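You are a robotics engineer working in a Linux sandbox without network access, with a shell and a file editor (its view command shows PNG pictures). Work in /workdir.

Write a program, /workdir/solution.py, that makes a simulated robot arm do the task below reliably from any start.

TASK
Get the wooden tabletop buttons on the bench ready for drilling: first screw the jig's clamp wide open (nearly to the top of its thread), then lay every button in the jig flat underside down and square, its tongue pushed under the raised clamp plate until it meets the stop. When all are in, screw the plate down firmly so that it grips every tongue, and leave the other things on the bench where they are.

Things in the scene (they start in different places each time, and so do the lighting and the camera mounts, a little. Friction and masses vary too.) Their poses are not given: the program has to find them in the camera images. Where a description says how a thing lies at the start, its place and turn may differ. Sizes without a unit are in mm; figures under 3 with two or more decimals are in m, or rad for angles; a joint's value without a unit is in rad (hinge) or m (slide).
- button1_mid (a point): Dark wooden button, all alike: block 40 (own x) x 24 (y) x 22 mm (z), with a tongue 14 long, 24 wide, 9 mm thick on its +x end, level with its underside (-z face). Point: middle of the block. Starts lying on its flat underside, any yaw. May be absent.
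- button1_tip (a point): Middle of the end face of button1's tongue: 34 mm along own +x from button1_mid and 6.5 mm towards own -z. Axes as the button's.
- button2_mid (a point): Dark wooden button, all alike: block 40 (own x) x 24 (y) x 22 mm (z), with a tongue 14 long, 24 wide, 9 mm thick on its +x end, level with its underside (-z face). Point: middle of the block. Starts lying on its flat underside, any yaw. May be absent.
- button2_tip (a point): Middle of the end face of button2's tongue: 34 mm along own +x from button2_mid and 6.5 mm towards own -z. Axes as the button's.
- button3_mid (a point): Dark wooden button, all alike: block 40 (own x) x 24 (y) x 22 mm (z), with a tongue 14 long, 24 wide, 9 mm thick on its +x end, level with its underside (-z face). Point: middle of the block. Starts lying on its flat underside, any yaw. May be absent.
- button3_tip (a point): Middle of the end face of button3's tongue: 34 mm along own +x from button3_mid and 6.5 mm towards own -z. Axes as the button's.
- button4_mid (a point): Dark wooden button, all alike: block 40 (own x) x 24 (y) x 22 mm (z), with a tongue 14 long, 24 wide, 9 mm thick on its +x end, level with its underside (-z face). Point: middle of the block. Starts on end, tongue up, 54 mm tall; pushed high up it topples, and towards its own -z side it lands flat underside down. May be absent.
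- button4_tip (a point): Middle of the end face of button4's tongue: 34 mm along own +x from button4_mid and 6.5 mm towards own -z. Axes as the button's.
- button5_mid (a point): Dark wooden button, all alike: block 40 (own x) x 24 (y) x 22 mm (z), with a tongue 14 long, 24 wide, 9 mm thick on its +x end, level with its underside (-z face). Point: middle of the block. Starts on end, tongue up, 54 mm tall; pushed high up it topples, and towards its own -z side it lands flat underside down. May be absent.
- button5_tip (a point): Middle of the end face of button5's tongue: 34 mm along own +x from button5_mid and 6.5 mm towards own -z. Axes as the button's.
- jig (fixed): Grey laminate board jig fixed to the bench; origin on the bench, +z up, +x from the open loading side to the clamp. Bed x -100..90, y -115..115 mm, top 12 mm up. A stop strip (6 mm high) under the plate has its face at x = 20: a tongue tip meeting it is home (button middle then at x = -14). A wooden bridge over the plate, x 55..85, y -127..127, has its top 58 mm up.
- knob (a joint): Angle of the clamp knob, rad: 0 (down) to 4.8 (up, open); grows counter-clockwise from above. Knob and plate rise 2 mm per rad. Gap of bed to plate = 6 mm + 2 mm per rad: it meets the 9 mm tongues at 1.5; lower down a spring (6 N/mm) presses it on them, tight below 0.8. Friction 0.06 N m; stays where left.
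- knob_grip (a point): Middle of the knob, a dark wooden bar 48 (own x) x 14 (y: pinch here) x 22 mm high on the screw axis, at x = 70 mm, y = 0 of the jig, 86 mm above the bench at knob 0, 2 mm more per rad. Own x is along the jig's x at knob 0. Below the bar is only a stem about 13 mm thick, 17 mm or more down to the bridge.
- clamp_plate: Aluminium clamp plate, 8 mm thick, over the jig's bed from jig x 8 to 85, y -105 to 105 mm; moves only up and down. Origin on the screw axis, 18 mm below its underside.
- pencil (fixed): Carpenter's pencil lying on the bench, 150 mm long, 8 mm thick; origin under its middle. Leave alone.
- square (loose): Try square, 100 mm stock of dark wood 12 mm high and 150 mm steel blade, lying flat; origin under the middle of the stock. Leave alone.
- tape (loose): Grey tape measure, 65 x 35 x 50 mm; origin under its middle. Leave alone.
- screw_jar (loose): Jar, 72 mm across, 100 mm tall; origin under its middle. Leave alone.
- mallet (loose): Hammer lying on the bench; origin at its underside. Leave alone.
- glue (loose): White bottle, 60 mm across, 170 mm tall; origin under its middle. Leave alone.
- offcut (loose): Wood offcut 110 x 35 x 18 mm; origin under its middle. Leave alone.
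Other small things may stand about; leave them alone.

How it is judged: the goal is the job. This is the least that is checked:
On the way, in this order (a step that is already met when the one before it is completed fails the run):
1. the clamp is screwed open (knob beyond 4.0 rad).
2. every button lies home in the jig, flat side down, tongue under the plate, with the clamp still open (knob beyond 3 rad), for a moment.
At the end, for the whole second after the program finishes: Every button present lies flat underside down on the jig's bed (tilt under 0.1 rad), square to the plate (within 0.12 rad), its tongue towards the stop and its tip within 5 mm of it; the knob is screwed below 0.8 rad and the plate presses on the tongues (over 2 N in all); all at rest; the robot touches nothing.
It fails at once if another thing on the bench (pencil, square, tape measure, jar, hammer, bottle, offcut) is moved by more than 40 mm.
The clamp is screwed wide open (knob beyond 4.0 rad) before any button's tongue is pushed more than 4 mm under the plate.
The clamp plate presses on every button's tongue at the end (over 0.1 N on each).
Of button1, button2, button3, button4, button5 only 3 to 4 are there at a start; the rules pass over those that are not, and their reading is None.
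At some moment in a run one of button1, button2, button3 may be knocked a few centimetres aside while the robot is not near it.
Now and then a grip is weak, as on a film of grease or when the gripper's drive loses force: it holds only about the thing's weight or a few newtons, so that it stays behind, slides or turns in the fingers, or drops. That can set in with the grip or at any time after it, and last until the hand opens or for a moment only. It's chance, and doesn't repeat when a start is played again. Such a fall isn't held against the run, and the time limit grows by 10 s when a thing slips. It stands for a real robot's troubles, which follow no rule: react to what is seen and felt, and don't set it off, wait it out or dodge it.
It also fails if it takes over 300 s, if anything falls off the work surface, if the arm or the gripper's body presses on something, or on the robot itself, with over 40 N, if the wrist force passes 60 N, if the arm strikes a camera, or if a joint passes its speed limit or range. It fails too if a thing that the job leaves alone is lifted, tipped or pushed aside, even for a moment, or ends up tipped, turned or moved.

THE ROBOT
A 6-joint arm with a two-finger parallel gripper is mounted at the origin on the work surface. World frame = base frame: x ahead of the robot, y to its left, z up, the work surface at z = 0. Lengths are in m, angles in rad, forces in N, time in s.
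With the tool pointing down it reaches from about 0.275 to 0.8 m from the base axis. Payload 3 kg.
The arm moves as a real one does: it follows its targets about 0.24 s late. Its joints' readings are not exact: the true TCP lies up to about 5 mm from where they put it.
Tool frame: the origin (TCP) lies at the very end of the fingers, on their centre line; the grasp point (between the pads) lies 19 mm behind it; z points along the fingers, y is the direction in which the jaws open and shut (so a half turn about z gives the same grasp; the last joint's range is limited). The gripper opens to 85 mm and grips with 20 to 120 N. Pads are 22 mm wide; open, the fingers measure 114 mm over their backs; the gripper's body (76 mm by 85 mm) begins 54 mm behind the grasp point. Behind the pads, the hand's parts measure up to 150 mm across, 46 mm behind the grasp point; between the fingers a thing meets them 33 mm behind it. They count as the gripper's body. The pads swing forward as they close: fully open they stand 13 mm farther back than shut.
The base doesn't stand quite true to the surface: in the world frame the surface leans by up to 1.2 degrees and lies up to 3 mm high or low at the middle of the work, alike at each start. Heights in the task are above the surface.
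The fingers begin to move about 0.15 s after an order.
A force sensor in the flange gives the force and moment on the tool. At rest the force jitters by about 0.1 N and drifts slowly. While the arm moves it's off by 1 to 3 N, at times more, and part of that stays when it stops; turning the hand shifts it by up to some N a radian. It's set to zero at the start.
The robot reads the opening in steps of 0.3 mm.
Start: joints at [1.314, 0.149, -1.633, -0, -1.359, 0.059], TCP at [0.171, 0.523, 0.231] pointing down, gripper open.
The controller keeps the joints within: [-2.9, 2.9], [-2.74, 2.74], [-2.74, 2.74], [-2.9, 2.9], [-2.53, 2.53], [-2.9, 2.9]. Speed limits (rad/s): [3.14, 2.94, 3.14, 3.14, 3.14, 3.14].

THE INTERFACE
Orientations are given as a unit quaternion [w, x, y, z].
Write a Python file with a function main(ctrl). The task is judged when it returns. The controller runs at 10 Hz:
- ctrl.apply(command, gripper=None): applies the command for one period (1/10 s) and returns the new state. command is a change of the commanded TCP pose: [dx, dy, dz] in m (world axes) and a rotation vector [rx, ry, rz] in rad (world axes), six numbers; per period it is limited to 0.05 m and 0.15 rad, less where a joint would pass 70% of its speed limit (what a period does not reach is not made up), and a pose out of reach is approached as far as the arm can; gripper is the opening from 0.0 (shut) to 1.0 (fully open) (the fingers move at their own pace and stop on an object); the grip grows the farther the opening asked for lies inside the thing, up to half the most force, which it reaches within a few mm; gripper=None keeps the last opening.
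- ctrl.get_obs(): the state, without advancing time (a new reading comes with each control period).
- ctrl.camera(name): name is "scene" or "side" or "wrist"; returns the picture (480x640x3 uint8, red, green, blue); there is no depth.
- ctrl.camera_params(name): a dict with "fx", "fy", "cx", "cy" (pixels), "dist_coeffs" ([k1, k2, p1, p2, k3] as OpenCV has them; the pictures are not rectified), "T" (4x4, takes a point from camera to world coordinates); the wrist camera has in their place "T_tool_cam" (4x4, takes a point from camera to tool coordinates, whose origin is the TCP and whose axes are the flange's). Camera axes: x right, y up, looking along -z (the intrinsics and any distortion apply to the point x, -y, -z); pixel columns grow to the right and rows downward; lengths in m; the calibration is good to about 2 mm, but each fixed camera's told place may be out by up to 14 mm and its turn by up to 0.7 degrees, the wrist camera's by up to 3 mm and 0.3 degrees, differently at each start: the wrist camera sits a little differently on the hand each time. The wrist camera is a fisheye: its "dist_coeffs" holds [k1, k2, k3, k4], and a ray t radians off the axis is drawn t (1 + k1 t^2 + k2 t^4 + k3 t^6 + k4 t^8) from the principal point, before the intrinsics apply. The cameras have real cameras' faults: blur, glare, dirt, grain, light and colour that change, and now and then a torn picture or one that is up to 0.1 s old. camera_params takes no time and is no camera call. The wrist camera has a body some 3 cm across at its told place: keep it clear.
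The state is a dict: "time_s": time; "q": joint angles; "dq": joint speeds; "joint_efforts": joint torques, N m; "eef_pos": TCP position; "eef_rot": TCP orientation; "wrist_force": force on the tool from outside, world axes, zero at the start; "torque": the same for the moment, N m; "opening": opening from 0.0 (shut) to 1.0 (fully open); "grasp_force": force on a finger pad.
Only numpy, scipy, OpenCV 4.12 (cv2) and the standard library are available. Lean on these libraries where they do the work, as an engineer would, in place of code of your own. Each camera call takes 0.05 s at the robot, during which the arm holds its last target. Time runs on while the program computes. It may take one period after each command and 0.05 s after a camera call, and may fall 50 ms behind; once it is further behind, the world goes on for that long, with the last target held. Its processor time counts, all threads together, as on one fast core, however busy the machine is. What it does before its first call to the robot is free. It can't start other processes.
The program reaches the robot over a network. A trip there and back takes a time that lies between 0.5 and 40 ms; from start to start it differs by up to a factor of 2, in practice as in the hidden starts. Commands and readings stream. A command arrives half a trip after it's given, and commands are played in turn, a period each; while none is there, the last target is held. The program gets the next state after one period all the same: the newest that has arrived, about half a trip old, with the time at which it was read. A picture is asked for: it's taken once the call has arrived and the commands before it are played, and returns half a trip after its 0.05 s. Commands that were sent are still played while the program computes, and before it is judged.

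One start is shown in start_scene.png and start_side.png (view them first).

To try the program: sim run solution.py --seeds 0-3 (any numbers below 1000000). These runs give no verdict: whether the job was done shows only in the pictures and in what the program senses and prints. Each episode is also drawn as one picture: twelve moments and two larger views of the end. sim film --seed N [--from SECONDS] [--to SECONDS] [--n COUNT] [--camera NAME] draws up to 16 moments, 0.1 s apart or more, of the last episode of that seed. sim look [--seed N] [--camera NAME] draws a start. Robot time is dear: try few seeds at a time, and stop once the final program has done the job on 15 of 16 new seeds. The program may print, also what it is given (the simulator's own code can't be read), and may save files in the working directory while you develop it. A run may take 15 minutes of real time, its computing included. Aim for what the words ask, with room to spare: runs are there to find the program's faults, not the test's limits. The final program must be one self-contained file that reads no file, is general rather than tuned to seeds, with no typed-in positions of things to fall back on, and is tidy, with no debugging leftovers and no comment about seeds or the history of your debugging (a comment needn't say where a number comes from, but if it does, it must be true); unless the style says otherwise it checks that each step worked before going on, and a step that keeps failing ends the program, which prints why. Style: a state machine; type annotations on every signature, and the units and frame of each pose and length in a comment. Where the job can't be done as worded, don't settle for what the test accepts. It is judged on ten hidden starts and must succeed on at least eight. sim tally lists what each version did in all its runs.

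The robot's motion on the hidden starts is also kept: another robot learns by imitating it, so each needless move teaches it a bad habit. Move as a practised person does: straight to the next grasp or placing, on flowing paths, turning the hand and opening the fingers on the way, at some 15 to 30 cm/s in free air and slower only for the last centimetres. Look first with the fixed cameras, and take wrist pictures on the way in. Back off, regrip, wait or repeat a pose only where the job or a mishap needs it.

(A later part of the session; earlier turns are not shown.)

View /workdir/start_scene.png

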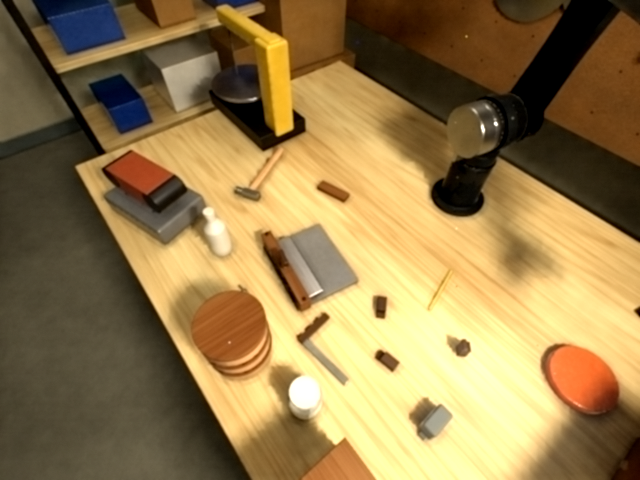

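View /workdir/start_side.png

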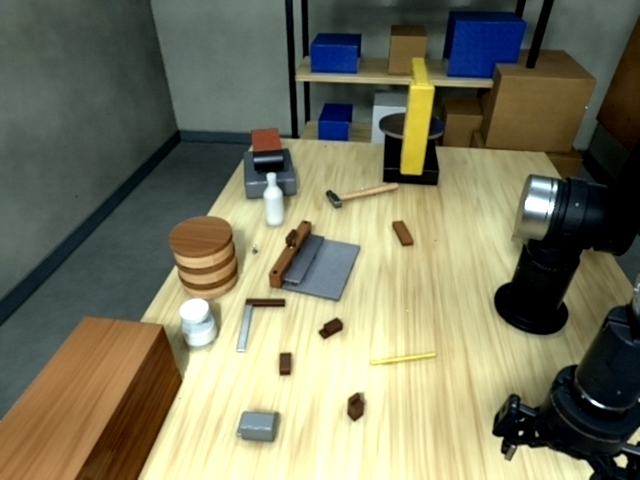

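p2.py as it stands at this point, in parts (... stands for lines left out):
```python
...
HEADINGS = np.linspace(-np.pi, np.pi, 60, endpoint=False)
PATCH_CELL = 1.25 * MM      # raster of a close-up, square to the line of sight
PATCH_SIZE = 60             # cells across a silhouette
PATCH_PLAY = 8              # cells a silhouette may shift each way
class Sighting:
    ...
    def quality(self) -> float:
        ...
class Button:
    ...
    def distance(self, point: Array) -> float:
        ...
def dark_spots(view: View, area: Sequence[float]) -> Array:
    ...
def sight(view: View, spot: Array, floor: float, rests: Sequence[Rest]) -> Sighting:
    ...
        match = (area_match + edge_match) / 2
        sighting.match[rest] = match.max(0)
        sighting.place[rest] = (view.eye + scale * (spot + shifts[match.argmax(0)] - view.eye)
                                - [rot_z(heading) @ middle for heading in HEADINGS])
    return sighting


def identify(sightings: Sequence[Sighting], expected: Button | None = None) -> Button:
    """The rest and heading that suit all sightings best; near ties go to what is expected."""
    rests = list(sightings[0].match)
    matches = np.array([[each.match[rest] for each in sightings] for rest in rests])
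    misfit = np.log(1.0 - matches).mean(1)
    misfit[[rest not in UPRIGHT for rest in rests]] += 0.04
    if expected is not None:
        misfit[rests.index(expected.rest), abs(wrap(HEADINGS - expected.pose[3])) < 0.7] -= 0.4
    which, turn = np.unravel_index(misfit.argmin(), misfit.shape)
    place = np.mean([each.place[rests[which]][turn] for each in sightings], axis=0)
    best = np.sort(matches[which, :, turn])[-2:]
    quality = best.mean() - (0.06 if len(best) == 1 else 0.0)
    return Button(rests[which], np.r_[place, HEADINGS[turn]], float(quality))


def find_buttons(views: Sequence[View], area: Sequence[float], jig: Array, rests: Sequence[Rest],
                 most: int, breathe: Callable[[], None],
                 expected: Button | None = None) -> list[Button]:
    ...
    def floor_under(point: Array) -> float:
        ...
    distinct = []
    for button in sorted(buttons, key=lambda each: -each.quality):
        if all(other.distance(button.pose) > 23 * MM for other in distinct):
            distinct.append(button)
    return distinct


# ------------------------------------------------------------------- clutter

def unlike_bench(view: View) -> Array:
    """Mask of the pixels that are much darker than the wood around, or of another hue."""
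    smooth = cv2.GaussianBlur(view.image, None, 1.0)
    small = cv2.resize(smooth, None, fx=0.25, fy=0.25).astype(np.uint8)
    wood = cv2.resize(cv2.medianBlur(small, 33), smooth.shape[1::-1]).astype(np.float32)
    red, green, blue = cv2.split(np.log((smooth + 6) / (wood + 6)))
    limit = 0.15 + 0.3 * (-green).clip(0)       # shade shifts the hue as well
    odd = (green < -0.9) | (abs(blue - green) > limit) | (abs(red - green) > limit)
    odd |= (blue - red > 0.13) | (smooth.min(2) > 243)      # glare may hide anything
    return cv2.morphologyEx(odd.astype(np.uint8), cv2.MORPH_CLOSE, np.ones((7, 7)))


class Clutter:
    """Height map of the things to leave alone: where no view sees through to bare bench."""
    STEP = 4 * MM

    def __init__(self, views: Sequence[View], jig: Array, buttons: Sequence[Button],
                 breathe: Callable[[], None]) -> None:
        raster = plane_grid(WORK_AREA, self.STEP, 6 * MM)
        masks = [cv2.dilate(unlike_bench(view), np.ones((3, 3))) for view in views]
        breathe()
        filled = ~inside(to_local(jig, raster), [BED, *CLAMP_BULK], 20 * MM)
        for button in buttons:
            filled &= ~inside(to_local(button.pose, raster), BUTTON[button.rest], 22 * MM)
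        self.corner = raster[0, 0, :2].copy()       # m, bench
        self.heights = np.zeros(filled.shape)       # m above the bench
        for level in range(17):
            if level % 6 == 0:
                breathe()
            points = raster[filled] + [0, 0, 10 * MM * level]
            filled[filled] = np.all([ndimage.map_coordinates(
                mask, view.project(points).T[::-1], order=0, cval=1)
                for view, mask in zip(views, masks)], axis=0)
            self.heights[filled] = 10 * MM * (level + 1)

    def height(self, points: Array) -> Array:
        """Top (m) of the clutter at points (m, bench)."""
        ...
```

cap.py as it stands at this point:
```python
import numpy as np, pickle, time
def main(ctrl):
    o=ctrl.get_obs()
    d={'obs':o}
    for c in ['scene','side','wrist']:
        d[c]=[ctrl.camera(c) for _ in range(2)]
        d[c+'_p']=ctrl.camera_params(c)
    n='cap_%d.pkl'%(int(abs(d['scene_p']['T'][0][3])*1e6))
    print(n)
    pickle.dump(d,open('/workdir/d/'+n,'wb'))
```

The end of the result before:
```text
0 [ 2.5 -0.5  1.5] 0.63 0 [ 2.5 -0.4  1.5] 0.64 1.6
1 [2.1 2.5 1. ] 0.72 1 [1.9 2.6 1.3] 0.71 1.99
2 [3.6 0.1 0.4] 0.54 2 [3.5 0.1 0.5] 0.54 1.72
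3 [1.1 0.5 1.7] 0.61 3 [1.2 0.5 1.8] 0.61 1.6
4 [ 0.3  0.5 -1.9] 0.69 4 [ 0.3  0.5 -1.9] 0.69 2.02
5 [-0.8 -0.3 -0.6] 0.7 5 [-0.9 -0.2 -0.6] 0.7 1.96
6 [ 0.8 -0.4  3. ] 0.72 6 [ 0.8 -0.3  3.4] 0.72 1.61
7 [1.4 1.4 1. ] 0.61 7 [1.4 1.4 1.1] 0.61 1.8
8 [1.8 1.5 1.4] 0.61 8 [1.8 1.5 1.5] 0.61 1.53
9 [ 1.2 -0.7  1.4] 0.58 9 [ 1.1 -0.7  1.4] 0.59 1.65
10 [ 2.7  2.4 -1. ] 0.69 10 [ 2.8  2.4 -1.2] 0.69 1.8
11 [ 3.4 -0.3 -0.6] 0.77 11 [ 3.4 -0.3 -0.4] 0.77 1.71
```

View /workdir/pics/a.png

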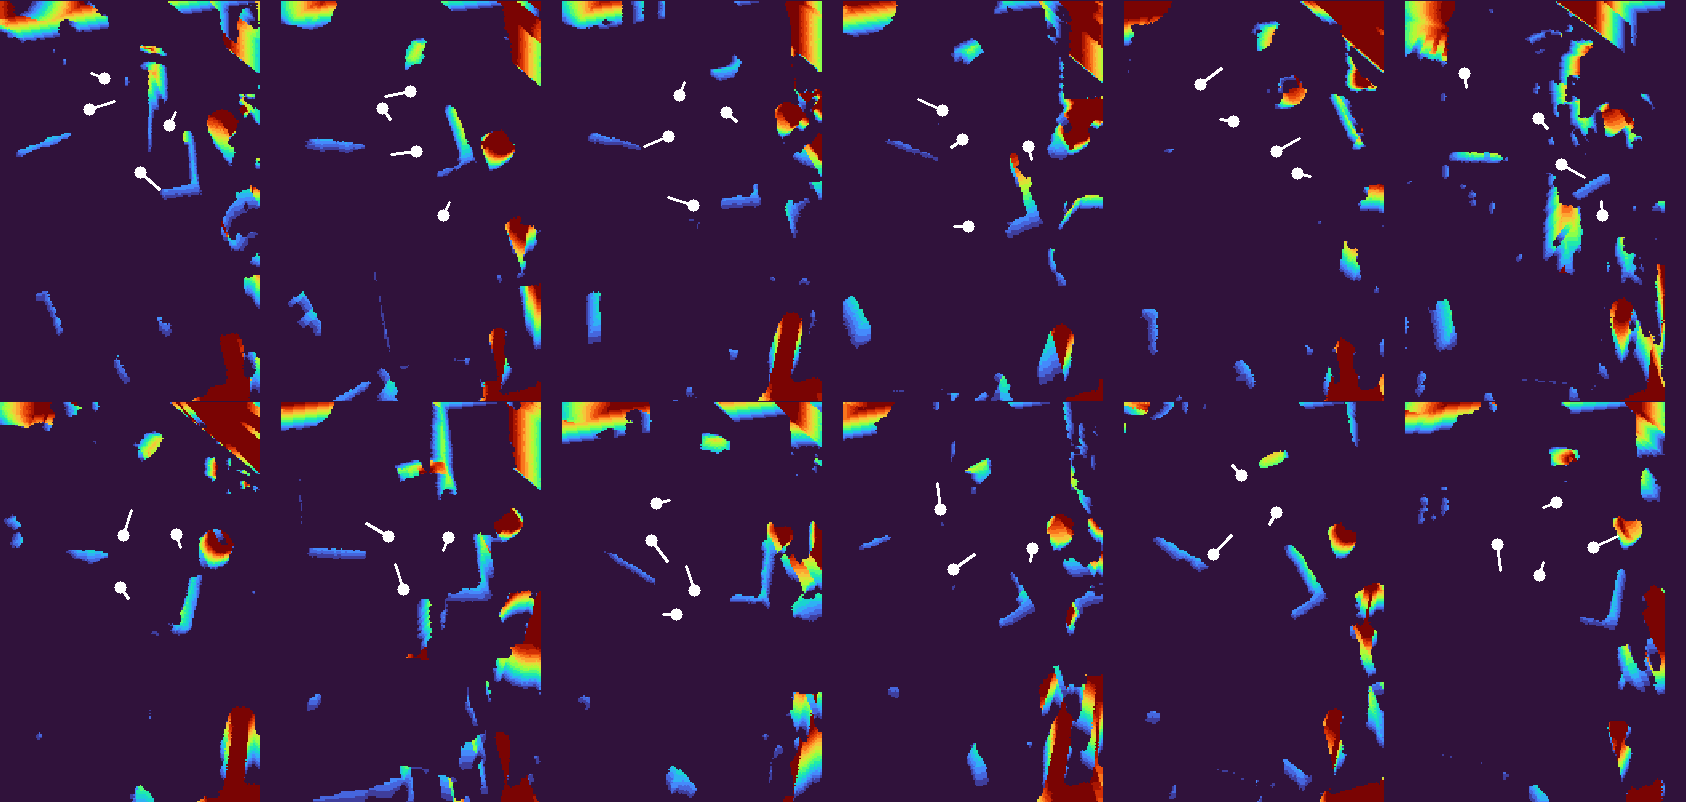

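```bash
cd /workdir; python3 - <<'E'
s=open('p2.py').read()
a=s.index("    smooth = cv2.GaussianBlur(view.image, None, 1.0)"); b=s.index("    return cv2.morphologyEx(odd")
s=s[:a]+'''    smooth = cv2.GaussianBlur(view.image, None, 1.0)
    logs = np.log(smooth + 6)
    small = cv2.resize(logs, None, fx=0.125, fy=0.125)
    wood = np.median(np.log(view.colours(plane_grid(WORK_AREA, 20 * MM, 0.0)) + 6), axis=(0, 1))
    for _ in range(3):      # follow the wood's colour through the uneven light
        change = small - wood
        bare = np.float32((np.ptp(change, axis=2) < 0.15) & (abs(change[..., 1]) < 0.4))[..., None]
        wood = wood + (cv2.GaussianBlur(change * bare, None, 3.5)
                       / (cv2.GaussianBlur(bare, None, 3.5)[..., None] + 0.02))
    red, green, blue = cv2.split(logs - cv2.resize(wood, smooth.shape[1::-1]))
    limit = 0.13 + 0.2 * (-green).clip(0)       # shade shifts the hue as well
    odd = (green < -0.9) | (green - blue > 1.5 * limit) | (abs(red - green) > limit)
    odd |= (blue - red > 0.15) | (smooth.min(2) > 243)      # glare may hide anything
'''+s[b:]
s=s.replace("""            self.heights[filled] = 10 * MM * (level + 1)
""","""            self.heights[filled] = 10 * MM * (level + 1)
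        broad = ndimage.grey_opening(ndimage.grey_closing(self.heights, 3), 7)
        self.heights = np.maximum(self.heights.clip(0, 20 * MM), broad)     # thin things are low
""")
s=s.replace("# ------------------------------------------------------------------- clutter",'''def fit_block(view: View, pose: Array, doubt: float, turn: float) -> Array | None:
    """Bench pose of a flat button from its block alone, for the plate may hide its tongue.

    Searches `doubt` (m) and `turn` (rad) around `pose`; None if no block is there.
    """
    pose, support = fit_outline(view, BUTTON[Rest.FLAT][:1], pose, [doubt, doubt, 0, turn], 2 * MM)
    top = plane_grid([-15 * MM, 15 * MM, -8 * MM, 8 * MM], 4 * MM, 22 * MM)
    wood, bed = [np.median(view.colours(to_bench(pose, top + shift)), axis=(0, 1)) + 5
                 for shift in ([0, 0, 0], [-42 * MM, 0, -22 * MM])]
    print('   block', round(support, 2), np.log(wood / bed).round(2))  #DBG
    return pose if support > 0.42 and abs(np.log(wood / bed)).max() > 0.1 else None


# ------------------------------------------------------------------- clutter''')
open('p2.py','w').write(s)
E
cat > p3.py <<'E'
# ----------------------------------------------------------------------- arm

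PERIOD = 0.1            # s
TRAVEL_SPEED = 0.27     # m/s in free air
LIFT_SPEED = 0.18       # m/s up from and down to a thing
TURN_SPEED = 1.35       # rad/s of the hand
WRIST_SPEED = 1.8       # rad/s of the last joint
WRIST_RANGE = 2.86      # rad each way, of the last joint
BUMP_FORCE = 30.0       # N
RAMP = np.array([1, 2, 2, 1]) / 6       # eases the start and the end of a stroke


class Failure(Exception):
    """The job cannot go on."""


class Mishap(Exception):
    """A step went wrong in a way that a fresh look can mend."""


def hand_pose(pose: Array, lean: float = 0.0) -> Array:
    return np.r_[pose, lean]


def hand_turn(hand: Array) -> Rotation:
    """Tool axes in the bench frame."""
    return Rotation.from_euler("ZYX", [hand[3], hand[4], np.pi])


def at_height(hand: Array, z: float) -> Array:
    return np.r_[hand[:2], z, hand[3:]]


class Arm:
    """Hand motion as eased strokes that may overlap, with watch kept on force and grip."""

    def __init__(self, ctrl: Any) -> None:
        self.ctrl = ctrl
        self.obs = ctrl.get_obs()
        x, y, _ = self.obs["eef_pos"]
        joints = self.obs["q"]
        self.side_offset = x * np.sin(joints[0]) - y * np.cos(joints[0])    # m off the arm's plane
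        self.target = np.array([0, 0, 0, joints[0] - joints[5], 0])         # hand pose as ordered
        self.target = self.pose()
        self.queue = np.zeros((0, 5))           # changes of the hand pose to come, one per period
        self.gap_order = FULL_GAP               # m
        self.held_width: float | None = None    # m, of what the jaws must keep hold of
        self.rest_force: Array | None = None    # N, world; if set, the hand yields to other force
        self.camera_offset = np.zeros(3)        # m, tool

    def tool(self) -> tuple[Rotation, Array]:
        """Measured tool axes and TCP (m) in the bench frame."""
        level = BENCH_TILT.inv()
        return (level * Rotation.from_quat(self.obs["eef_rot"], scalar_first=True),
                level.apply(self.obs["eef_pos"] - BENCH_ORIGIN))

    def pose(self) -> Array:
        turn, place = self.tool()
        yaw, lean, _ = turn.as_euler("ZYX")
        return np.r_[place, self.target[3] + wrap(yaw - self.target[3]), lean]

    def goal(self) -> Array:
        return self.target + self.queue.sum(0)

    def gap(self) -> float:
        return self.obs["opening"] * FULL_GAP

    def force(self) -> Array:
        return np.array(self.obs["wrist_force"])

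    def mid_yaw(self, place: Array) -> float:
        """The hand's yaw (rad) at `place` (m, bench) with the last joint in mid range."""
        return np.arctan2(place[1], place[0]) + self.side_offset / np.hypot(*place[:2])

    def within_wrist(self, hand: Array) -> Array:
        """The hand pose nearest to `hand` that the last joint's range allows."""
        middle, limit = self.mid_yaw(hand), WRIST_RANGE - 0.7 * abs(hand[4])
        return np.r_[hand[:3], middle + np.clip(wrap(hand[3] - middle), -limit, limit), hand[4]]

    def plan(self, goal: Array, speed: float) -> None:
        """Lay a stroke to `goal` at `speed` (m/s) over what is left of the earlier ones."""
        start = self.goal()
        change = goal - start
        wrist = self.mid_yaw(goal) - self.mid_yaw(start) - change[3]
        seconds = max(np.linalg.norm(change[:3]) / speed, np.linalg.norm(change[3:]) / TURN_SPEED,
                      abs(wrist) / WRIST_SPEED, PERIOD)
        count = int(np.ceil(seconds / PERIOD))
        stroke = np.outer(np.convolve(np.ones(count) / count, RAMP), change)
        self.queue = np.pad(self.queue, ((0, max(len(stroke) - len(self.queue), 0)), (0, 0)))
        self.queue[:len(stroke)] += stroke

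    def step(self) -> None:
        """Play one period."""
        change, self.queue = self.queue[:1].sum(0), self.queue[1:]
        if self.rest_force is not None:
            load = self.force() - self.rest_force
            change[:3] += 0.02 * MM * (load - load.clip(-3.0, 3.0))
        turn = hand_turn(self.target + change) * hand_turn(self.target).inv()
        command = BENCH_TILT.apply([change[:3], turn.as_rotvec()]).ravel()
        before = np.linalg.norm(self.force())
        self.obs = self.ctrl.apply(command, self.gap_order / FULL_GAP)
        self.target = self.target + change
        LOG.append(np.r_[self.obs['time_s'], self.target, self.pose(), self.force(), self.obs['torque'][2], self.gap(), self.obs['grasp_force']])  #DBG
        if before <= BUMP_FORCE < np.linalg.norm(self.force()):
            self.halt()
            raise Mishap("the hand met something")
        if self.held_width is not None and abs(self.gap() - self.held_width - 0.5 * MM) > 2.5 * MM:
            self.queue = self.queue[:3] * np.array([[0.75], [0.5], [0.25]])[:len(self.queue)]
            raise Mishap("the grip slipped")

    def breathe(self) -> None:
        """Keep a stroke going during a long computation."""
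        if len(self.queue):
            self.step()

    def play(self, overlap: int = 0) -> None:
        """Play the strokes but for the last `overlap` periods, which blend into the next."""
        while len(self.queue) > overlap:
            self.step()

    def move(self, goal: Array, speed: float, overlap: int = 0) -> None:
        self.plan(goal, speed)
        self.play(overlap)

    def halt(self) -> None:
        """Drop all strokes and call the target back to where the lagging arm is."""
        self.queue = np.tile((self.pose() - self.target) * [1, 1, 1, 0, 0], (2, 1)) * [[0.7], [0.3]]

    def settle(self, tolerance: float) -> None:
        """Let the arm catch up to within `tolerance` (m) of the end of its strokes."""
        self.play()
        for _ in range(6):
            if np.linalg.norm((self.pose() - self.target) * [1, 1, 1, 0.1, 0.1]) < tolerance:
                break
            self.step()

    def feel(self, goal: Array, speed: float, limit: float) -> bool:
        """Creep to `goal` at `speed` (m/s); stop and say so if `limit` (N) resists."""
        way = (goal - self.goal())[:3]
        way /= np.linalg.norm(way)
        start = self.force()
        self.plan(goal, speed)
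        for _ in range(len(self.queue) + 1):
            self.step()
            if (start - self.force()) @ way > limit:
                self.halt()
                return True
        return False

    def grip(self, width: float, squeeze: float) -> None:
        """Close the jaws `squeeze` (m) inside a thing `width` (m) wide, and check the hold."""
        self.gap_order = width - squeeze
        for count in range(12):
            before = self.gap()
            self.step()
            if count >= 2 and abs(self.gap() - before) < 0.5 * MM and self.gap() < width + MM:
                break
        print('   grip', self.gap(), self.obs['grasp_force'], count)  #DBG
        if abs(self.gap() - width) > 1.5 * MM:
            raise Mishap(f"the jaws closed to {self.gap() / MM:.1f} mm, not {width / MM:.0f} mm")
        self.held_width = width

    def release(self, gap: float) -> None:
        """Open the jaws to `gap` (m), waiting only until they are nearly there."""
        self.held_width = self.rest_force = None
        self.gap_order = min(gap, FULL_GAP)
        for _ in range(8):
            self.step()
            if self.gap() > self.gap_order - 5 * MM:
                break

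    def look(self, camera: str) -> View:
        image, params = self.ctrl.camera(camera), self.ctrl.camera_params(camera)
        if camera != "wrist":
            level = BENCH_TILT.inv()
            return View(image, params, level.as_matrix(), level.apply(-BENCH_ORIGIN))
        self.obs = self.ctrl.get_obs()
        turn, place = self.tool()
        return View(image, params, turn.as_matrix(), place + turn.apply(self.camera_offset),
                    self.gap())

    def calibrate_camera(self) -> None:
        self.camera_offset = wrist_camera_offset(self.ctrl.camera("wrist"),
                                                 self.ctrl.camera_params("wrist"))


# --------------------------------------------------------------------- grips

JAW_PLAY = 16 * MM      # how much wider than a thing the jaws come down over it
ROLL_LEAN = 0.6         # rad each way, to roll a button over one edge


@dataclass(frozen=True)
class Grip:
    turn: float                         # rad, the hand's yaw in the button frame
    width: float                        # m between the pads
    tips: tuple[float, float, float]    # m, button frame, of the fingers' ends
    lean: float = 0.0                   # rad when picking up; reversed when setting down

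    def hand(self, button: Array) -> Array:
        """Hand pose (m, rad, bench) on a button at the bench pose `button`."""
        hand = hand_pose(compose(button, [*self.tips, self.turn]), self.lean)
        pad_setback = 13 * MM * (self.width / FULL_GAP) ** 3
        hand[:3] += hand_turn(hand).apply([0, 0, pad_setback])
        return hand


def rolling_grips(side: int) -> list[Grip]:
    """Grips by the ends that roll a button to its left (+1) or right (-1)."""
    return [Grip(way * np.pi / 2, 54 * MM, (7 * MM, 0, 10 * MM), -way * side * ROLL_LEAN)
            for way in (1, -1)]


LOADING_GRIP = Grip(0.0, 24 * MM, (0, 0, 5 * MM))
# Grips that take a button to the jig's open bed, if it can't be dealt with where it is.
STAGING_GRIPS = {
    Rest.FLAT: [Grip(way * np.pi / 2, 40 * MM, (0, 0, 12 * MM)) for way in (1, -1)],
    Rest.END: [Grip(0.0, 24 * MM, (0, 0, 22 * MM)),
               *[Grip(way * np.pi / 2, 22 * MM, (0, 0, 22 * MM)) for way in (1, -1)]],
    Rest.LEFT: rolling_grips(1),
    Rest.RIGHT: rolling_grips(-1),
    Rest.BACK: rolling_grips(1) + rolling_grips(-1),
}
# The shut fingers' stroke against the tongue of a button on end (m, rad, button frame).
TOPPLE_FROM = (-22 * MM, 0.0, 46 * MM, 0.0)
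TOPPLE_TO = (19 * MM, 0.0, 46 * MM, 0.0)
TOPPLE_GAP = 2 * MM


def underside_points(solids: Sequence[Array], margin: float) -> Array:
    """Points (m, tool) on the hand's forward faces, widened by `margin` (m)."""
    faces = [plane_grid([low[0] - margin, high[0] + margin, low[1] - margin, high[1] + margin],
                        4 * MM, high[2]) for low, high in solids]
    return np.vstack([face.reshape(-1, 3) for face in faces])


# ------------------------------------------------------------------- the job

KNOB_OPEN, KNOB_OPEN_ENOUGH = 4.55, 4.3     # rad
KNOB_TIGHT, KNOB_TIGHT_ENOUGH = 0.35, 0.62  # rad
KNOB_WIDTH = 14 * MM
KNOB_GAP = 36 * MM          # between the jaws around the knob
KNOB_HOVER = 0.13           # m, TCP above the bench
SLOTS = np.array([-81, -27, 27, 81]) * MM   # jig y of the buttons' places
ENTRY_X = HOME_X - 19 * MM  # jig x of a button set down with its tongue clear of the plate
SKIM = 1.2 * MM             # a held button's height above the bed
BUTTON_QUALITY = 0.75       # least match that counts as a button
FEWEST_BUTTONS, MOST_BUTTONS = 3, 4
TIME_LIMIT = 285.0          # s


class State(Enum):
    SURVEY = auto()         # find the jig, the buttons and the clutter
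    OPEN_CLAMP = auto()
    CHOOSE = auto()         # settle on the next button
    INSPECT = auto()        # go there and look closely
    TOPPLE = auto()         # push it over onto its underside
    STAGE = auto()          # or take it to the open bed, rolling it if need be
    LOAD = auto()           # lay it in the jig and slide it home
    CHECK = auto()          # see that all loaded buttons lie home
    RECOVER = auto()        # let go and back off after a mishap
    SEARCH = auto()         # look afresh for buttons that are unaccounted for
    CLOSE_CLAMP = auto()
    DONE = auto()


VISIT_LIMITS = {State.SURVEY: 3, State.OPEN_CLAMP: 6, State.CLOSE_CLAMP: 6, State.TOPPLE: 8,
                State.STAGE: 10, State.LOAD: 14, State.SEARCH: 12, State.RECOVER: 12,
                State.INSPECT: 40}


class Job:
    """The state machine: each state is the method of its name and returns the next."""

    def __init__(self, ctrl: Any) -> None:
        self.arm = Arm(ctrl)
        self.jig = np.zeros(4)                  # m, rad, bench
        self.knob = np.pi / 2                   # rad; a clamp not yet open is in its first half turn
        self.jig_as_seen: dict[str, Array] = {}     # its bench pose by each fixed camera
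        self.clutter: Clutter
        self.loose: list[Button] = []
        self.seated: list[Button] = []
        self.count = FEWEST_BUTTONS             # buttons known to be there
        self.button: Button                     # the one being dealt with
        self.grip = LOADING_GRIP
        self.vain_searches = 0
        self.after_recovery = State.SEARCH

    def run(self) -> None:
        state, visits = State.SURVEY, Counter()
        while state is not State.DONE:
            visits[state] += 1
            if visits[state] > VISIT_LIMITS.get(state, np.inf):
                raise Failure(f"step {state.name} keeps failing")
            if self.arm.obs["time_s"] > TIME_LIMIT:
                raise Failure(f"out of time at step {state.name}")
            print('%.1f' % self.arm.obs['time_s'], state.name)  #DBG
            try:
                state = getattr(self, state.name.lower())()
            except Mishap as mishap:
                print(f"{state.name}: {mishap}")
                if state is not State.RECOVER:
                    at_knob = state in (State.OPEN_CLAMP, State.CLOSE_CLAMP)
                    self.after_recovery = state if at_knob else State.SEARCH
                state = State.RECOVER

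    # ---- states

    def survey(self) -> State:
        arm = self.arm
        arm.calibrate_camera()
        views = [arm.look(name) for name in ("scene", "side", "wrist")]
        fixed = views[:2]
        poses, support = find_jig(fixed)
        if support < 0.43:
            return State.SURVEY
        self.jig = np.mean(poses, axis=0)
        self.jig_as_seen = dict(zip(("scene", "side"), poses))
        for view, pose in zip(fixed, poses):
            view.eye += (self.jig - pose)[:3]
        bar, _ = max((read_knob(view, self.jig, self.knob) for view in fixed), key=lambda r: r[1])
        arm.gap_order = KNOB_GAP
        arm.plan(self.knob_lookout(bar[3] - self.jig[3], KNOB_OPEN), TRAVEL_SPEED)
        found = find_buttons(views, WORK_AREA, self.jig, UPRIGHT, 7, arm.breathe)
        print('   ', self.jig, bar[3] - self.jig[3], arm.camera_offset, *found[:5], sep='\n    ')  #DBG
        self.loose = [each for each in found if each.quality > BUTTON_QUALITY][:MOST_BUTTONS]
        self.count = max(self.count, len(self.loose))
        self.clutter = Clutter(fixed, self.jig, self.loose, arm.breathe)
        arm.settle(1.5 * MM)
        view, jig = self.look_at_jig(30 * MM)
        shift = (jig - self.jig) * [1, 1, 0, 0]     # the fixed cameras' common error
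        self.jig = jig * [1, 1, 0, 1]
        self.clutter.corner += shift[:2]
        for button in self.loose:
            button.pose += shift
        self.update_knob(view, jig)
        return State.OPEN_CLAMP

    def open_clamp(self) -> State:
        self.turn_knob(KNOB_OPEN)
        self.update_knob(*self.look_at_jig(6 * MM))
        return State.CHOOSE if self.knob > KNOB_OPEN_ENOUGH else State.OPEN_CLAMP

    def choose(self) -> State:
        if self.loose:
            self.button = min(self.loose, key=lambda each: (self.tactic(each)[0] // 10,
                                                            each.distance(self.jig)))
            return State.INSPECT
        if len(self.seated) < self.count:
            return State.SEARCH
        views = self.fixed_views() if self.count < MOST_BUTTONS else []
        self.travel(self.knob_lookout(self.knob, KNOB_TIGHT), KNOB_GAP)
        self.note_loose(find_buttons(views, WORK_AREA, self.jig, UPRIGHT, 3, self.arm.breathe))
        return State.CHOOSE if self.loose else State.CLOSE_CLAMP

    def inspect(self) -> State:
        expected = self.button
        _, action, grip = self.tactic(expected)
        toppling = action is State.TOPPLE
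        hand = self.arm.within_wrist(grip.hand(expected.pose))
        back, up = (30 * MM, 78 * MM) if expected.rest is Rest.END else (14 * MM, 58 * MM)
        hover = hand_pose(compose(np.r_[expected.pose[:3], hand[3]], [-back, 0, up, 0]))
        gap = TOPPLE_GAP if toppling else grip.width + JAW_PLAY
        hover[2] += np.clip(self.intrusion(hover, gap, 12 * MM, expected).max(), 0, 30 * MM)
        self.travel(hover, gap, expected)
        self.arm.settle(3 * MM)
        found = self.locate(expected) or self.locate(expected)
        print('   ', expected, found, sep='\n    ')  #DBG
        self.loose.remove(expected)
        if found is None:
            return State.SEARCH
        self.loose.append(found)
        self.button = found
        _, action, self.grip = self.tactic(found)
        print('    tactic', _, action, self.grip)  #DBG
        return action if found.distance(expected.pose) < 30 * MM else State.INSPECT

    def topple(self) -> State:
        arm, button = self.arm, self.button
        start, end = [arm.within_wrist(hand_pose(compose(button.pose, local)))
                      for local in (TOPPLE_FROM, TOPPLE_TO)]
        self.line_up(start, TOPPLE_GAP)
        arm.move(start, LIFT_SPEED, overlap=2)
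        arm.move(end, 0.07, overlap=1)
        button.rest, button.pose = Rest.FLAT, compose(button.pose, [33 * MM, 0, 0, 0])
        return State.INSPECT

    def stage(self) -> State:
        arm, button, grip = self.arm, self.button, self.grip
        model = np.vstack([corners(solid) for solid in BUTTON[button.rest]])
        taken = grip.hand(button.pose)
        held = hand_turn(taken).inv().apply(to_bench(button.pose, model) - taken[:3])   # m, tool
        x = -82 * MM if button.rest is Rest.END else -62 * MM       # jig frame
        place = compose(self.jig, [x, self.free_slot(button), BED_TOP, 0])
        hand = arm.within_wrist(grip.hand(place) * [1, 1, 1, 1, -1])
        hand[2] = BED_TOP + SKIM - hand_turn(hand).apply(held)[:, 2].min()
        self.pick_up()
        self.carry(hand)
        arm.settle(1.5 * MM)
        arm.release(grip.width + JAW_PLAY)
        if grip.lean and button.rest is Rest.BACK:
            button.rest = Rest.LEFT if grip.lean * grip.turn < 0 else Rest.RIGHT
        elif grip.lean:
            button.rest = Rest.FLAT
        button.pose = place
        arm.move(at_height(hand, hand[2] + 45 * MM), LIFT_SPEED, overlap=2)
        return State.INSPECT

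    def load(self) -> State:
        arm, button = self.arm, self.button
        slot = self.free_slot(button)

        def hand_at(x: float) -> Array:
            pose = compose(self.jig, [x, slot, BED_TOP + SKIM, 0])
            return arm.within_wrist(LOADING_GRIP.hand(pose))

        self.pick_up()
        self.carry(hand_at(ENTRY_X))
        arm.move(hand_at(HOME_X - 3 * MM), 0.06, overlap=2)
        felt = arm.feel(hand_at(HOME_X + 5 * MM), 0.009, 4.0)
        print('    felt', felt, relative(self.jig, arm.pose()[:4]))  #DBG
        arm.release(LOADING_GRIP.width + 10 * MM)
        button.pose = compose(self.jig, [HOME_X, slot, BED_TOP, 0])
        self.loose.remove(button)
        self.seated.append(button)
        arm.move(at_height(arm.goal(), 85 * MM), LIFT_SPEED, overlap=5)
        arm.move(at_height(hand_at(HOME_X - 25 * MM), 85 * MM), LIFT_SPEED)
        return State.CHECK

    def check(self) -> State:
        self.check_seats(*self.look_at_jig(8 * MM))
        return State.CHOOSE

    def recover(self) -> State:
        arm = self.arm
        arm.release(max(arm.gap(), arm.held_width or 0.0) + 10 * MM)
        at_knob = self.after_recovery is not State.SEARCH
        hand = arm.goal()
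        arm.move(at_height(hand, max(hand[2], KNOB_HOVER if at_knob else 0.1)), LIFT_SPEED)
        arm.settle(3 * MM)
        if at_knob:
            self.update_knob(*self.look_at_jig(6 * MM))
        return self.after_recovery

    def search(self) -> State:
        if self.vain_searches > 3:
            raise Failure(f"only {len(self.seated)} of {self.count} buttons can be found")
        if self.vain_searches:      # out of the fixed cameras' way, with the bed in full view
            y = (-0.08, 0.0, 0.08)[self.vain_searches - 1]      # m, jig
            self.travel(self.arm.within_wrist(hand_pose(compose(self.jig, [-0.08, y, 0.15, 0]))),
                        FULL_GAP)
        self.arm.settle(3 * MM)
        views = [*self.fixed_views(), self.arm.look("wrist")]
        most = MOST_BUTTONS + 1 - len(self.seated) + 2 * self.vain_searches
        self.note_loose(find_buttons(views, WORK_AREA, self.jig, list(Rest), most,
                                     self.arm.breathe))
        complete = self.loose or len(self.seated) >= self.count
        self.vain_searches = 0 if complete else self.vain_searches + 1
        return State.CHOOSE

    def close_clamp(self) -> State:
        self.turn_knob(KNOB_TIGHT)
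        self.arm.settle(3 * MM)
        view, jig = self.look_at_jig(6 * MM)
        self.update_knob(view, jig)
        if not self.check_seats(view, jig):
            return State.OPEN_CLAMP
        return State.DONE if self.knob < KNOB_TIGHT_ENOUGH else State.CLOSE_CLAMP

    # ---- looking

    def fixed_views(self) -> list[View]:
        """New pictures from the fixed cameras, their places corrected by the jig's."""
        views = [self.arm.look(name) for name in self.jig_as_seen]
        for view, pose in zip(views, self.jig_as_seen.values()):
            view.eye += (self.jig - pose)[:3]
        return views

    def look_at_jig(self, doubt: float) -> tuple[View, Array]:
        """A wrist picture and the jig's bench pose in it, sought `doubt` (m) around the known."""
        for _ in range(3):
            view = self.arm.look("wrist")
            known = doubt < 10 * MM
            jig, support = fit_jig(view, self.jig, self.knob,
                                   [doubt, doubt, *((12 * MM, 0.02) if known else (2 * MM, 0.05))])
            print('    jig', jig, round(support, 2))  #DBG
            if support > 0.5:
                return view, jig
            self.arm.step()
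        raise Failure("the wrist camera cannot make out the jig")

    def update_knob(self, view: View, jig: Array) -> None:
        """Read the knob's angle; an unclear picture leaves the reckoned one standing."""
        bar, support = read_knob(view, jig, self.knob)
        print('    knob', round(self.knob, 2), relative(jig, bar), round(bar[3] - jig[3], 2), round(support, 2))  #DBG
        if support > 0.48:
            self.knob = bar[3] - jig[3]

    def locate(self, expected: Button) -> Button | None:
        """A close look at a button; the fixed cameras help if it does not lie as expected."""
        view = self.arm.look("wrist")
        if self.under_plate(expected):
            pose = fit_block(view, expected.pose, 8 * MM, 0.2)
            if pose is not None:
                return Button(Rest.FLAT, pose)
        area = np.repeat(expected.pose[:2], 2) + 0.11 * np.array([-1, 1, -1, 1])
        others = [each for each in self.loose + self.seated if each is not expected]

        def nearest(views: list[View], bias: Button | None) -> Button | None:
            rests = UPRIGHT if bias and bias.rest in UPRIGHT else list(Rest)
            return find_button(views, area, self.jig, rests, expected, others, bias)

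        found = nearest([view], expected)
        if (found is None or found.rest is not expected.rest or found.quality < BUTTON_QUALITY
                or abs(wrap(found.pose[3] - expected.pose[3])) > 0.4
                or found.distance(expected.pose) > 20 * MM):
            print('    surprise', found)  #DBG
            found = nearest([view, *self.fixed_views()], None)
        if found is None:
            return None
        found.pose, support = fit_outline(view, BUTTON[found.rest], found.pose,
                                          [3 * MM, 3 * MM, 0, 0.12], 1.5 * MM)
        print('    support', round(support, 2))  #DBG
        return found if support > 0.45 else None

    def note_loose(self, found: list[Button]) -> None:
        """Take the result of a search as the list of buttons still to load."""
        print('   ', *found[:5], sep='\n    ')  #DBG
        least = BUTTON_QUALITY - 0.03 * self.vain_searches
        self.loose = [each for each in found if each.quality > least
                      and all(other.distance(each.pose) > 22 * MM for other in self.seated)]
        del self.loose[MOST_BUTTONS - len(self.seated):]

    def check_seats(self, view: View, jig: Array) -> bool:
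        """Whether all loaded buttons lie home; those that don't count as loose again.

        `jig` is the jig's pose in `view`.  A doubtful button gets a second picture.
        """
        def seat(button: Button) -> Array | None:
            """Its pose in the jig frame (m, rad), or None if it is gone."""
            local = relative(self.jig, button.pose)
            guess = compose(jig, local)
            if view.behind_hand(to_bench(guess, corners(BUTTON[Rest.FLAT][0]))).mean() > 0.5:
                print('    hidden')  #DBG
                return local
            pose = fit_block(view, guess, 14 * MM, 0.25)
            print('    seat', None if pose is None else relative(jig, pose))  #DBG
            return None if pose is None else relative(jig, pose)

        def home(local: Array | None) -> bool:
            return (local is not None and abs(local[0] - HOME_X) < 3 * MM
                    and abs(local[1]) < 93 * MM and abs(local[3]) < 0.08)

        doubtful = [button for button in self.seated if not home(seat(button))]
        if doubtful:
            self.arm.settle(1.5 * MM)
            view, jig = self.look_at_jig(6 * MM)
        loaded = len(self.seated)
        for button in doubtful:
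            local = seat(button)
            if not home(local):
                print("a loaded button does not lie home")
                self.seated.remove(button)
                if local is not None:
                    self.loose.append(Button(Rest.FLAT, compose(self.jig, local)))
        self.count = max(self.count, len(self.seated))
        return len(self.seated) == loaded

    # ---- planning

    def under_plate(self, button: Button) -> bool:
        """Whether a button lies on the bed with its tongue reaching under the plate."""
        tip = to_local(self.jig, to_bench(button.pose, [34 * MM, 0, 0]))
        return button.rest is Rest.FLAT and button.pose[2] > BED_TOP / 2 and tip[0] > 6 * MM

    def free_slot(self, button: Button) -> float:
        """Jig y (m) for a button: the nearest free place from the bed, else the farthest."""
        taken = np.array([to_local(self.jig, each.pose[:3])[1] for each in self.seated])
        free = [slot for slot in SLOTS if (abs(taken - slot) > 27 * MM).all()]
        y = to_local(self.jig, button.pose[:3])[1]
        pick = min if button.pose[2] > BED_TOP / 2 else max
        return pick(free, key=lambda slot: abs(slot - y))

    def skyline(self, points: Array, but: Button | None) -> Array:
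        """Top (m) of whatever stands at points (m, bench), but for one button."""
        heights = self.clutter.height(points)
        things = [(self.jig, [BED, *CLAMP_BULK])]
        things += [(each.pose, BUTTON[each.rest]) for each in self.loose + self.seated
                   if each is not but]
        for pose, solids in things:
            local = to_local(pose, points)[:, :2]
            for solid in solids:
                heights = np.maximum(heights, inside(local, [solid[:, :2]]) * (pose[2] + solid[1, 2]))
        return heights

    def intrusion(self, hand: Array, gap: float, margin: float, but: Button) -> Array:
        """How deep (m) points of the hand, widened by `margin` (m), reach into other things."""
        points = hand_turn(hand).apply(underside_points(hand_solids(gap), margin)) + hand[:3]
        return self.skyline(points, but) - points[:, 2]

    def tactic(self, button: Button) -> tuple[float, State, Grip]:
        """The cheapest next step for a button: its cost, its state and its grip."""
        def cost(hand: Array, gap: float, skew: float) -> float:
            """Count of the hand's points that collide; high if over `skew` (rad) out of range."""
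            reached = self.arm.within_wrist(hand)
            return ((self.intrusion(reached, gap, 5 * MM, button) > 0).sum()
                    + 1000.0 * (abs(wrap(reached[3] - hand[3])) > skew))

        detour = 10.0
        options = [(detour + cost(grip.hand(button.pose), grip.width + JAW_PLAY, 0.02)
                    + 0.5 * abs(wrap(button.pose[3] + grip.turn - self.jig[3])) + 0.5 * abs(grip.turn),
                    State.STAGE, grip) for grip in STAGING_GRIPS[button.rest]]
        gap = LOADING_GRIP.width + JAW_PLAY
        if self.under_plate(button):
            return 0.0, State.LOAD, LOADING_GRIP
        if button.rest is Rest.FLAT:
            options.append((cost(LOADING_GRIP.hand(button.pose), gap, 0.3), State.LOAD,
                            LOADING_GRIP))
        if button.rest is Rest.END:
            landing = plane_grid([12 * MM, 72 * MM, -16 * MM, 16 * MM], 4 * MM, 0.0).reshape(-1, 3)
            uneven = abs(self.skyline(to_bench(button.pose, landing), button) - button.pose[2]) > MM
            fallen = compose(button.pose, [33 * MM, 0, 0, 0])
            options.append((3.0 * uneven.sum() + cost(LOADING_GRIP.hand(fallen), gap, 0.3)
                            + cost(hand_pose(compose(button.pose, TOPPLE_FROM)), TOPPLE_GAP, 0.3),
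                            State.TOPPLE, LOADING_GRIP))
        return min(options, key=lambda option: option[0])

    def safe_height(self, start: Array, goal: Array, but: Button | None) -> float:
        """Least TCP height (m) at which the hand and its load clear all between two places."""
        line = np.linspace(start[:3], goal[:3], 25)
        around = plane_grid([-0.08, 0.08, -0.08, 0.08], 10 * MM, 0.0).reshape(-1, 3)
        radius = np.linalg.norm(around, axis=1)
        headroom = np.select([radius < 45 * MM, radius < 82 * MM], [-22 * MM, 35 * MM], np.inf)
        tops = self.skyline((line[:, None] + around).reshape(-1, 3), but).reshape(len(line), -1)
        return min((tops - headroom).max(), KNOB_HOVER)

    def knob_hand(self, knob: float, goal: float) -> Array:
        """Hand pose (bench) on the bar at `knob` that can turn it farthest to `goal` (rad)."""
        hand = hand_pose(knob_pose(self.jig, knob) - [0, 0, 8 * MM, 0])
        middle = self.arm.mid_yaw(hand)
        starts = wrap(hand[3] - middle + np.array([0, np.pi]))
        hand[3] = middle + min(starts[abs(starts) < WRIST_RANGE],
                               key=lambda start: abs(start + goal - knob))
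        return hand

    def knob_lookout(self, knob: float, goal: float) -> Array:
        """Hand pose (bench) above the bar, with all of the bar in the wrist camera's view."""
        hand = at_height(self.knob_hand(knob, goal), KNOB_HOVER)
        return hand_pose(compose(hand, [-20 * MM, 0, 0, 0]))

    # ---- moving

    def travel(self, goal: Array, gap: float | None, but: Button | None = None,
               least: float = 0.0) -> None:
        """Set off for `goal` in an arch at least `least` (m) high; the last stroke stays queued."""
        arm = self.arm
        start = arm.goal()
        height = max(self.safe_height(start, goal, but), least)
        if height > start[2] + 2 * MM:
            arm.move(at_height(start, height), LIFT_SPEED, overlap=3)
        if gap is not None:
            arm.gap_order = gap
        if height > goal[2] + 2 * MM:
            arm.move(at_height(goal, height), TRAVEL_SPEED, overlap=4)
        arm.plan(goal, TRAVEL_SPEED)

    def line_up(self, hand: Array, gap: float) -> None:
        """Get above `hand` with the jaws at `gap` (m), unless that can be done on the way down."""
        arm = self.arm
        start = arm.goal()
        arm.gap_order = gap
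        if (np.linalg.norm((hand - start)[:2]) > 27 * MM or abs(hand - start)[3:].max() > 0.25
                or abs(arm.gap() - gap) > 10 * MM):
            above = hand.copy()
            above[:3] -= hand_turn(hand).apply([0, 0, max(start[2] - hand[2], 0) / np.cos(hand[4])])
            self.travel(above, gap, getattr(self, "button", None))
            arm.play(2)

    def come_down(self, hand: Array, gap: float) -> None:
        """Lower the jaws, `gap` (m) apart, around a thing: centred early, slow at the end."""
        arm = self.arm
        self.line_up(hand, gap)
        if not hand[4]:
            arm.move(at_height(hand, arm.goal()[2]), TRAVEL_SPEED, overlap=3)
        arm.move(at_height(hand, hand[2] + 8 * MM), LIFT_SPEED, overlap=3)
        arm.move(hand, 0.05)
        arm.settle(3 * MM)

    def pick_up(self) -> None:
        grip = self.grip
        play = 11 * MM if self.under_plate(self.button) else JAW_PLAY
        self.come_down(self.arm.within_wrist(grip.hand(self.button.pose)), grip.width + play)
        self.arm.grip(grip.width, 4 * MM)

    def carry(self, hand: Array) -> None:
        """Take the held button to `hand`, just above the bed; the last stroke stays open."""
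        arm, button = self.arm, self.button
        if self.under_plate(button):
            back = ENTRY_X - to_local(self.jig, button.pose[:3])[0]
            arm.move(arm.goal() + np.r_[rot_z(self.jig[3]) @ [back, 0, SKIM], 0, 0], 0.06, overlap=1)
        way = relative(hand[:4], arm.goal()[:4])
        if (button.pose[2] > BED_TOP / 2 and self.grip is LOADING_GRIP
                and abs(way[1]) < 20 * MM and abs(way[3]) < 0.4):
            arm.move(hand, 0.1, overlap=2)
            return
        self.travel(at_height(hand, hand[2] + 35 * MM), None, button, arm.goal()[2] + 45 * MM)
        arm.play(3)
        arm.move(at_height(hand, hand[2] + 7 * MM), LIFT_SPEED, overlap=3)
        arm.move(hand, 0.025, overlap=1)

    def turn_knob(self, goal: float) -> None:
        """Take the bar, screw it to `goal` (rad) or as far as the wrist goes, and let go."""
        arm = self.arm
        start, hand = self.knob, self.knob_hand(self.knob, goal)
        self.come_down(hand, KNOB_GAP)
        arm.rest_force = arm.force()
        arm.grip(KNOB_WIDTH, 6 * MM)
        middle = arm.mid_yaw(hand)
        turn = np.clip(hand[3] + goal - start, middle - WRIST_RANGE, middle + WRIST_RANGE) - hand[3]
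        try:
            arm.move(arm.goal() + [0, 0, SCREW_LEAD * turn, turn, 0], LIFT_SPEED)
            arm.settle(3 * MM)
        finally:
            self.knob = start + arm.pose()[3] - hand[3]
        arm.release(KNOB_GAP)
        arm.move(at_height(arm.goal(), KNOB_HOVER), LIFT_SPEED)


def main(ctrl: Any) -> None:
    try:
        Job(ctrl).run()
        print("Done: all buttons lie home and the clamp is tight.")
    except Failure as failure:
        print(f"Stopped: {failure}.")
E
python3 - <<'E'
s=open('/workdir/p2.py').read()
a=s.index("def identify"); b=s.index("def fit_block")
s=s[:a]+'''def identify(sightings: Sequence[Sighting], bias: Button | None = None) -> Button:
    """The rest and heading that suit the clear sightings best, placed as in the first one.

    Near ties go to the rest and heading of `bias`.
    """
    rests = list(sightings[0].match)
    top = max(each.quality() for each in sightings)
    matches = np.array([[each.match[rest] for each in sightings if each.quality() > top - 0.15]
                        for rest in rests])
    misfit = np.log(1.0 - matches).mean(1)
    misfit[[rest not in UPRIGHT for rest in rests]] += 0.04
    if bias is not None:
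        misfit[rests.index(bias.rest), abs(wrap(HEADINGS - bias.pose[3])) < 0.7] -= 0.4
    which, turn = np.unravel_index(misfit.argmin(), misfit.shape)
    best = np.sort(matches[which, :, turn])[-2:]
    return Button(rests[which], np.r_[sightings[0].place[rests[which]][turn], HEADINGS[turn]],
                  float(best.mean() - 0.05 * (len(best) == 1)))


def floor_under(point: Array, jig: Array) -> float:
    """Height (m) of the bed or the bench under a point (m, bench)."""
    return BED_TOP if inside(to_local(jig, point)[:2], [BED[:, :2]]) else 0.0


def open_spots(view: View, area: Sequence[float], jig: Array, known: Sequence[Button]) -> Array:
    """The dark spots (m, bench) within reach that are neither the clamp nor a known button."""
    spots = dark_spots(view, area)
    local = to_local(jig, spots)
    keep = ~rays_hit(local, to_local(jig, view.eye) - local, CLAMP_BULK)
    keep &= abs(np.hypot(*spots.T[:2]) - np.mean(REACH)) < np.ptp(REACH) / 2
    for button in known:
        keep &= ~inside(to_local(button.pose, spots), BUTTON[button.rest], 8 * MM)
    return spots[keep]


def nearest_spot(spots: Array, point: Array, radius: float) -> Array | None:
    """The spot nearest to `point` (m, bench), if within `radius` (m)."""
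    distances = np.linalg.norm((spots - point[:3])[:, :2], axis=1)
    return spots[distances.argmin()] if (distances < radius).any() else None


def find_buttons(views: Sequence[View], jig: Array, known: Sequence[Button], rests: Sequence[Rest],
                 most: int, breathe: Callable[[], None]) -> list[Button]:
    """Read the `most` clearest dark spots of each view as buttons; best match first.

    `breathe` is called between pieces of work, so that the arm can go on moving.
    """
    spots = []
    for view in views:
        spots.append(open_spots(view, WORK_AREA, jig, known))
        breathe()
    buttons, tried = [], set()
    for lead in [spot for each in spots for spot in each[:most]]:
        if tuple(lead) in tried:
            continue
        sightings = []
        for view, each in zip(views, spots):
            spot = nearest_spot(each, lead, 32 * MM)
            if spot is not None:
                tried.add(tuple(spot))
                sightings.append(sight(view, spot, floor_under(lead, jig), rests))
                breathe()
        buttons.append(identify(sorted(sightings, key=lambda each: -each.quality())))
    distinct = []
    for button in sorted(buttons, key=lambda each: -each.quality):
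        if all(other.distance(button.pose) > 23 * MM for other in [*known, *distinct]):
            distinct.append(button)
    return distinct


def find_again(views: Sequence[View], jig: Array, known: Sequence[Button], rests: Sequence[Rest],
               near: Array, bias: Button | None) -> Button | None:
    """The button that the first view shows nearest to `near` (m, bench), if there is one."""
    area = np.repeat(near[:2], 2) + 0.12 * np.array([-1, 1, -1, 1])
    leads, *others = [open_spots(view, area, jig, known) for view in views]
    for lead in sorted(leads, key=lambda spot: np.linalg.norm(spot - near[:3]))[:3]:
        spots = [lead, *[nearest_spot(each, lead, 25 * MM) for each in others]]
        button = identify([sight(view, spot, floor_under(lead, jig), rests)
                           for view, spot in zip(views, spots) if spot is not None], bias)
        if button.quality > 0.66:
            return button
    return None


'''+s[b:]
open('/workdir/p2.py','w').write(s)
s=open('/workdir/p3.py').read()
s=s.replace("find_buttons(views, WORK_AREA, self.jig,","find_buttons(views, self.jig, self.seated,")
a=s.index("        area = np.repeat(expected"); b=s.index("        if (found is None or")
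s=s[:a]+'''        others = [each for each in self.loose + self.seated if each is not expected]
        rests = UPRIGHT if expected.rest in UPRIGHT else list(Rest)
        found = find_again([view], self.jig, others, rests, expected.pose, expected)
'''+s[b:]
s=s.replace(" or found.quality < BUTTON_QUALITY\n","\n").replace("nearest([view, *self.fixed_views()], None)","find_again([view, *self.fixed_views()], self.jig, others, list(Rest),\n                               expected.pose, None)")
s=s.replace("""least
                      and all(other.distance(each.pose) > 22 * MM for other in self.seated)]""","least]")
s=s.replace("self.travel(self.knob_lookout(self.knob, KNOB_TIGHT), KNOB_GAP)","self.travel(at_height(self.knob_hand(self.knob, KNOB_TIGHT), KNOB_HOVER), KNOB_GAP)")
open('/workdir/p3.py','w').write(s)
E
cat > dbgtail.py <<'E'

import pickle
np.set_printoptions(precision=4,suppress=True,linewidth=200)
LOG=[];SHOTS=[]
Button.__repr__=lambda b:'%s %s q%.2f'%(b.rest.name,b.pose,b.quality)
_look=Arm.look
def look(self,c):
    v=_look(self,c); d=dict(v.__dict__); d['image']=v.image.astype('u1'); SHOTS.append((self.obs['time_s'],c,d)); return v
Arm.look=look
_main=main
def main(ctrl):
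    n='r_%d.pkl'%(ctrl.camera_params('scene')['T'][0][3]*1e6); print(n)
    try: _main(ctrl)
    finally: pickle.dump((np.array(LOG),SHOTS),open('/workdir/d/'+n,'wb'))
E
cat > mk.sh <<'E'
cat p1.py p2.py p3.py dbgtail.py > dbg.py; cat p1.py p2.py p3.py | grep -v '#DBG' > solution.py
E
cat > run.sh <<'E'
sh mk.sh; sim run ${2:-dbg.py} --seeds $1 > o.txt; python3 -c "
import re,os
for s,n in re.findall(r'seed (\d+): .*?(r_\d+.pkl)',open('o.txt').read(),re.S):
    if os.path.exists('d/'+n): os.rename('d/'+n,'d/r%s.pkl'%s)"
E
sh run.sh 1; cat o.txt
```

```text
seed 1: ran (24.64 s, 0.34 s of it while the program computed)
  peaks (forces smoothed over 0.04 s; joint_speed as a share of its limit): {'wrist_N': 16.86, 'joint_speed': 0.26}
  printed:
    r_883035.pkl
    0.0 SURVEY
       
        [ 0.5728 -0.2131 -0.      0.192 ]
        1.339936654173995
        [0.0019 0.0026 0.0015]
        FLAT [ 0.4546  0.2839 -0.0006 -0.9425] q0.89
        END [ 0.5235  0.3296  0.001  -2.9322] q0.89
        FLAT [0.607  0.0164 0.0023 1.1519] q0.88
        END [ 0.5405  0.178   0.0039 -3.0369] q0.84
        FLAT [ 0.243  -0.194   0.0059 -1.0472] q0.68
        jig [ 0.5698 -0.2235  0.0002  0.1941] 0.73
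        knob 1.57 [0.0697 0.0016 0.0893 1.6691] 1.67 0.62
    4.6 OPEN_CLAMP
       grip 0.012436475409836067 61.759328842163086 4
    OPEN_CLAMP: the jaws closed to 12.4 mm, not 14 mm
    6.7 RECOVER
        jig [ 0.5694 -0.2234  0.0002  0.1931] 0.74
        knob 1.67 [ 0.0684 -0.0036  0.0889  1.5561] 1.56 0.59
    8.0 OPEN_CLAMP
       grip 0.012436475409836067 60.79356908798218 4
    OPEN_CLAMP: the jaws closed to 12.4 mm, not 14 mm
    9.8 RECOVER
        jig [ 0.5695 -0.2235  0.0004  0.1945] 0.73
        knob 1.56 [0.0684 0.0001 0.0887 1.4564] 1.46 0.59
    11.0 OPEN_CLAMP
       grip 0.012436475409836067 60.31197130680084 4
    OPEN_CLAMP: the jaws closed to 12.4 mm, not 14 mm
    12.8 RECOVER
        jig [ 0.5697 -0.2234  0.0008  0.1927] 0.72
        knob 1.46 [0.0699 0.0002 0.0888 1.3292] 1.33 0.64
    14.1 OPEN_CLAMP
       grip 0.012436475409836067 60.38433909416199 4
    OPEN_CLAMP: the jaws closed to 12.4 mm, not 14 mm
    15.9 RECOVER
        jig [ 0.5698 -0.2232  0.0013  0.193 ] 0.7
        knob 1.33 [ 0.0698 -0.0002  0.0885  1.2504] 1.25 0.67
    17.2 OPEN_CLAMP
       grip 0.012436475409836067 60.699065923690796 4
    OPEN_CLAMP: the jaws closed to 12.4 mm, not 14 mm
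    19.0 RECOVER
        jig [ 0.5696 -0.2233  0.0007  0.1942] 0.7
        knob 1.25 [ 0.0705 -0.0001  0.0884  1.1665] 1.17 0.66
    20.3 OPEN_CLAMP
       grip 0.012436475409836067 60.44620335102081 4
    OPEN_CLAMP: the jaws closed to 12.4 mm, not 14 mm
    22.1 RECOVER
        jig [ 0.5697 -0.2232  0.0014  0.1948] 0.69
        knob 1.17 [ 0.0702 -0.0005  0.0882  1.111 ] 1.11 0.63
    Stopped: step OPEN_CLAMP keeps failing.
seed 1 drawn, picture: /workdir/pics/film_19_1.png
1 run
```

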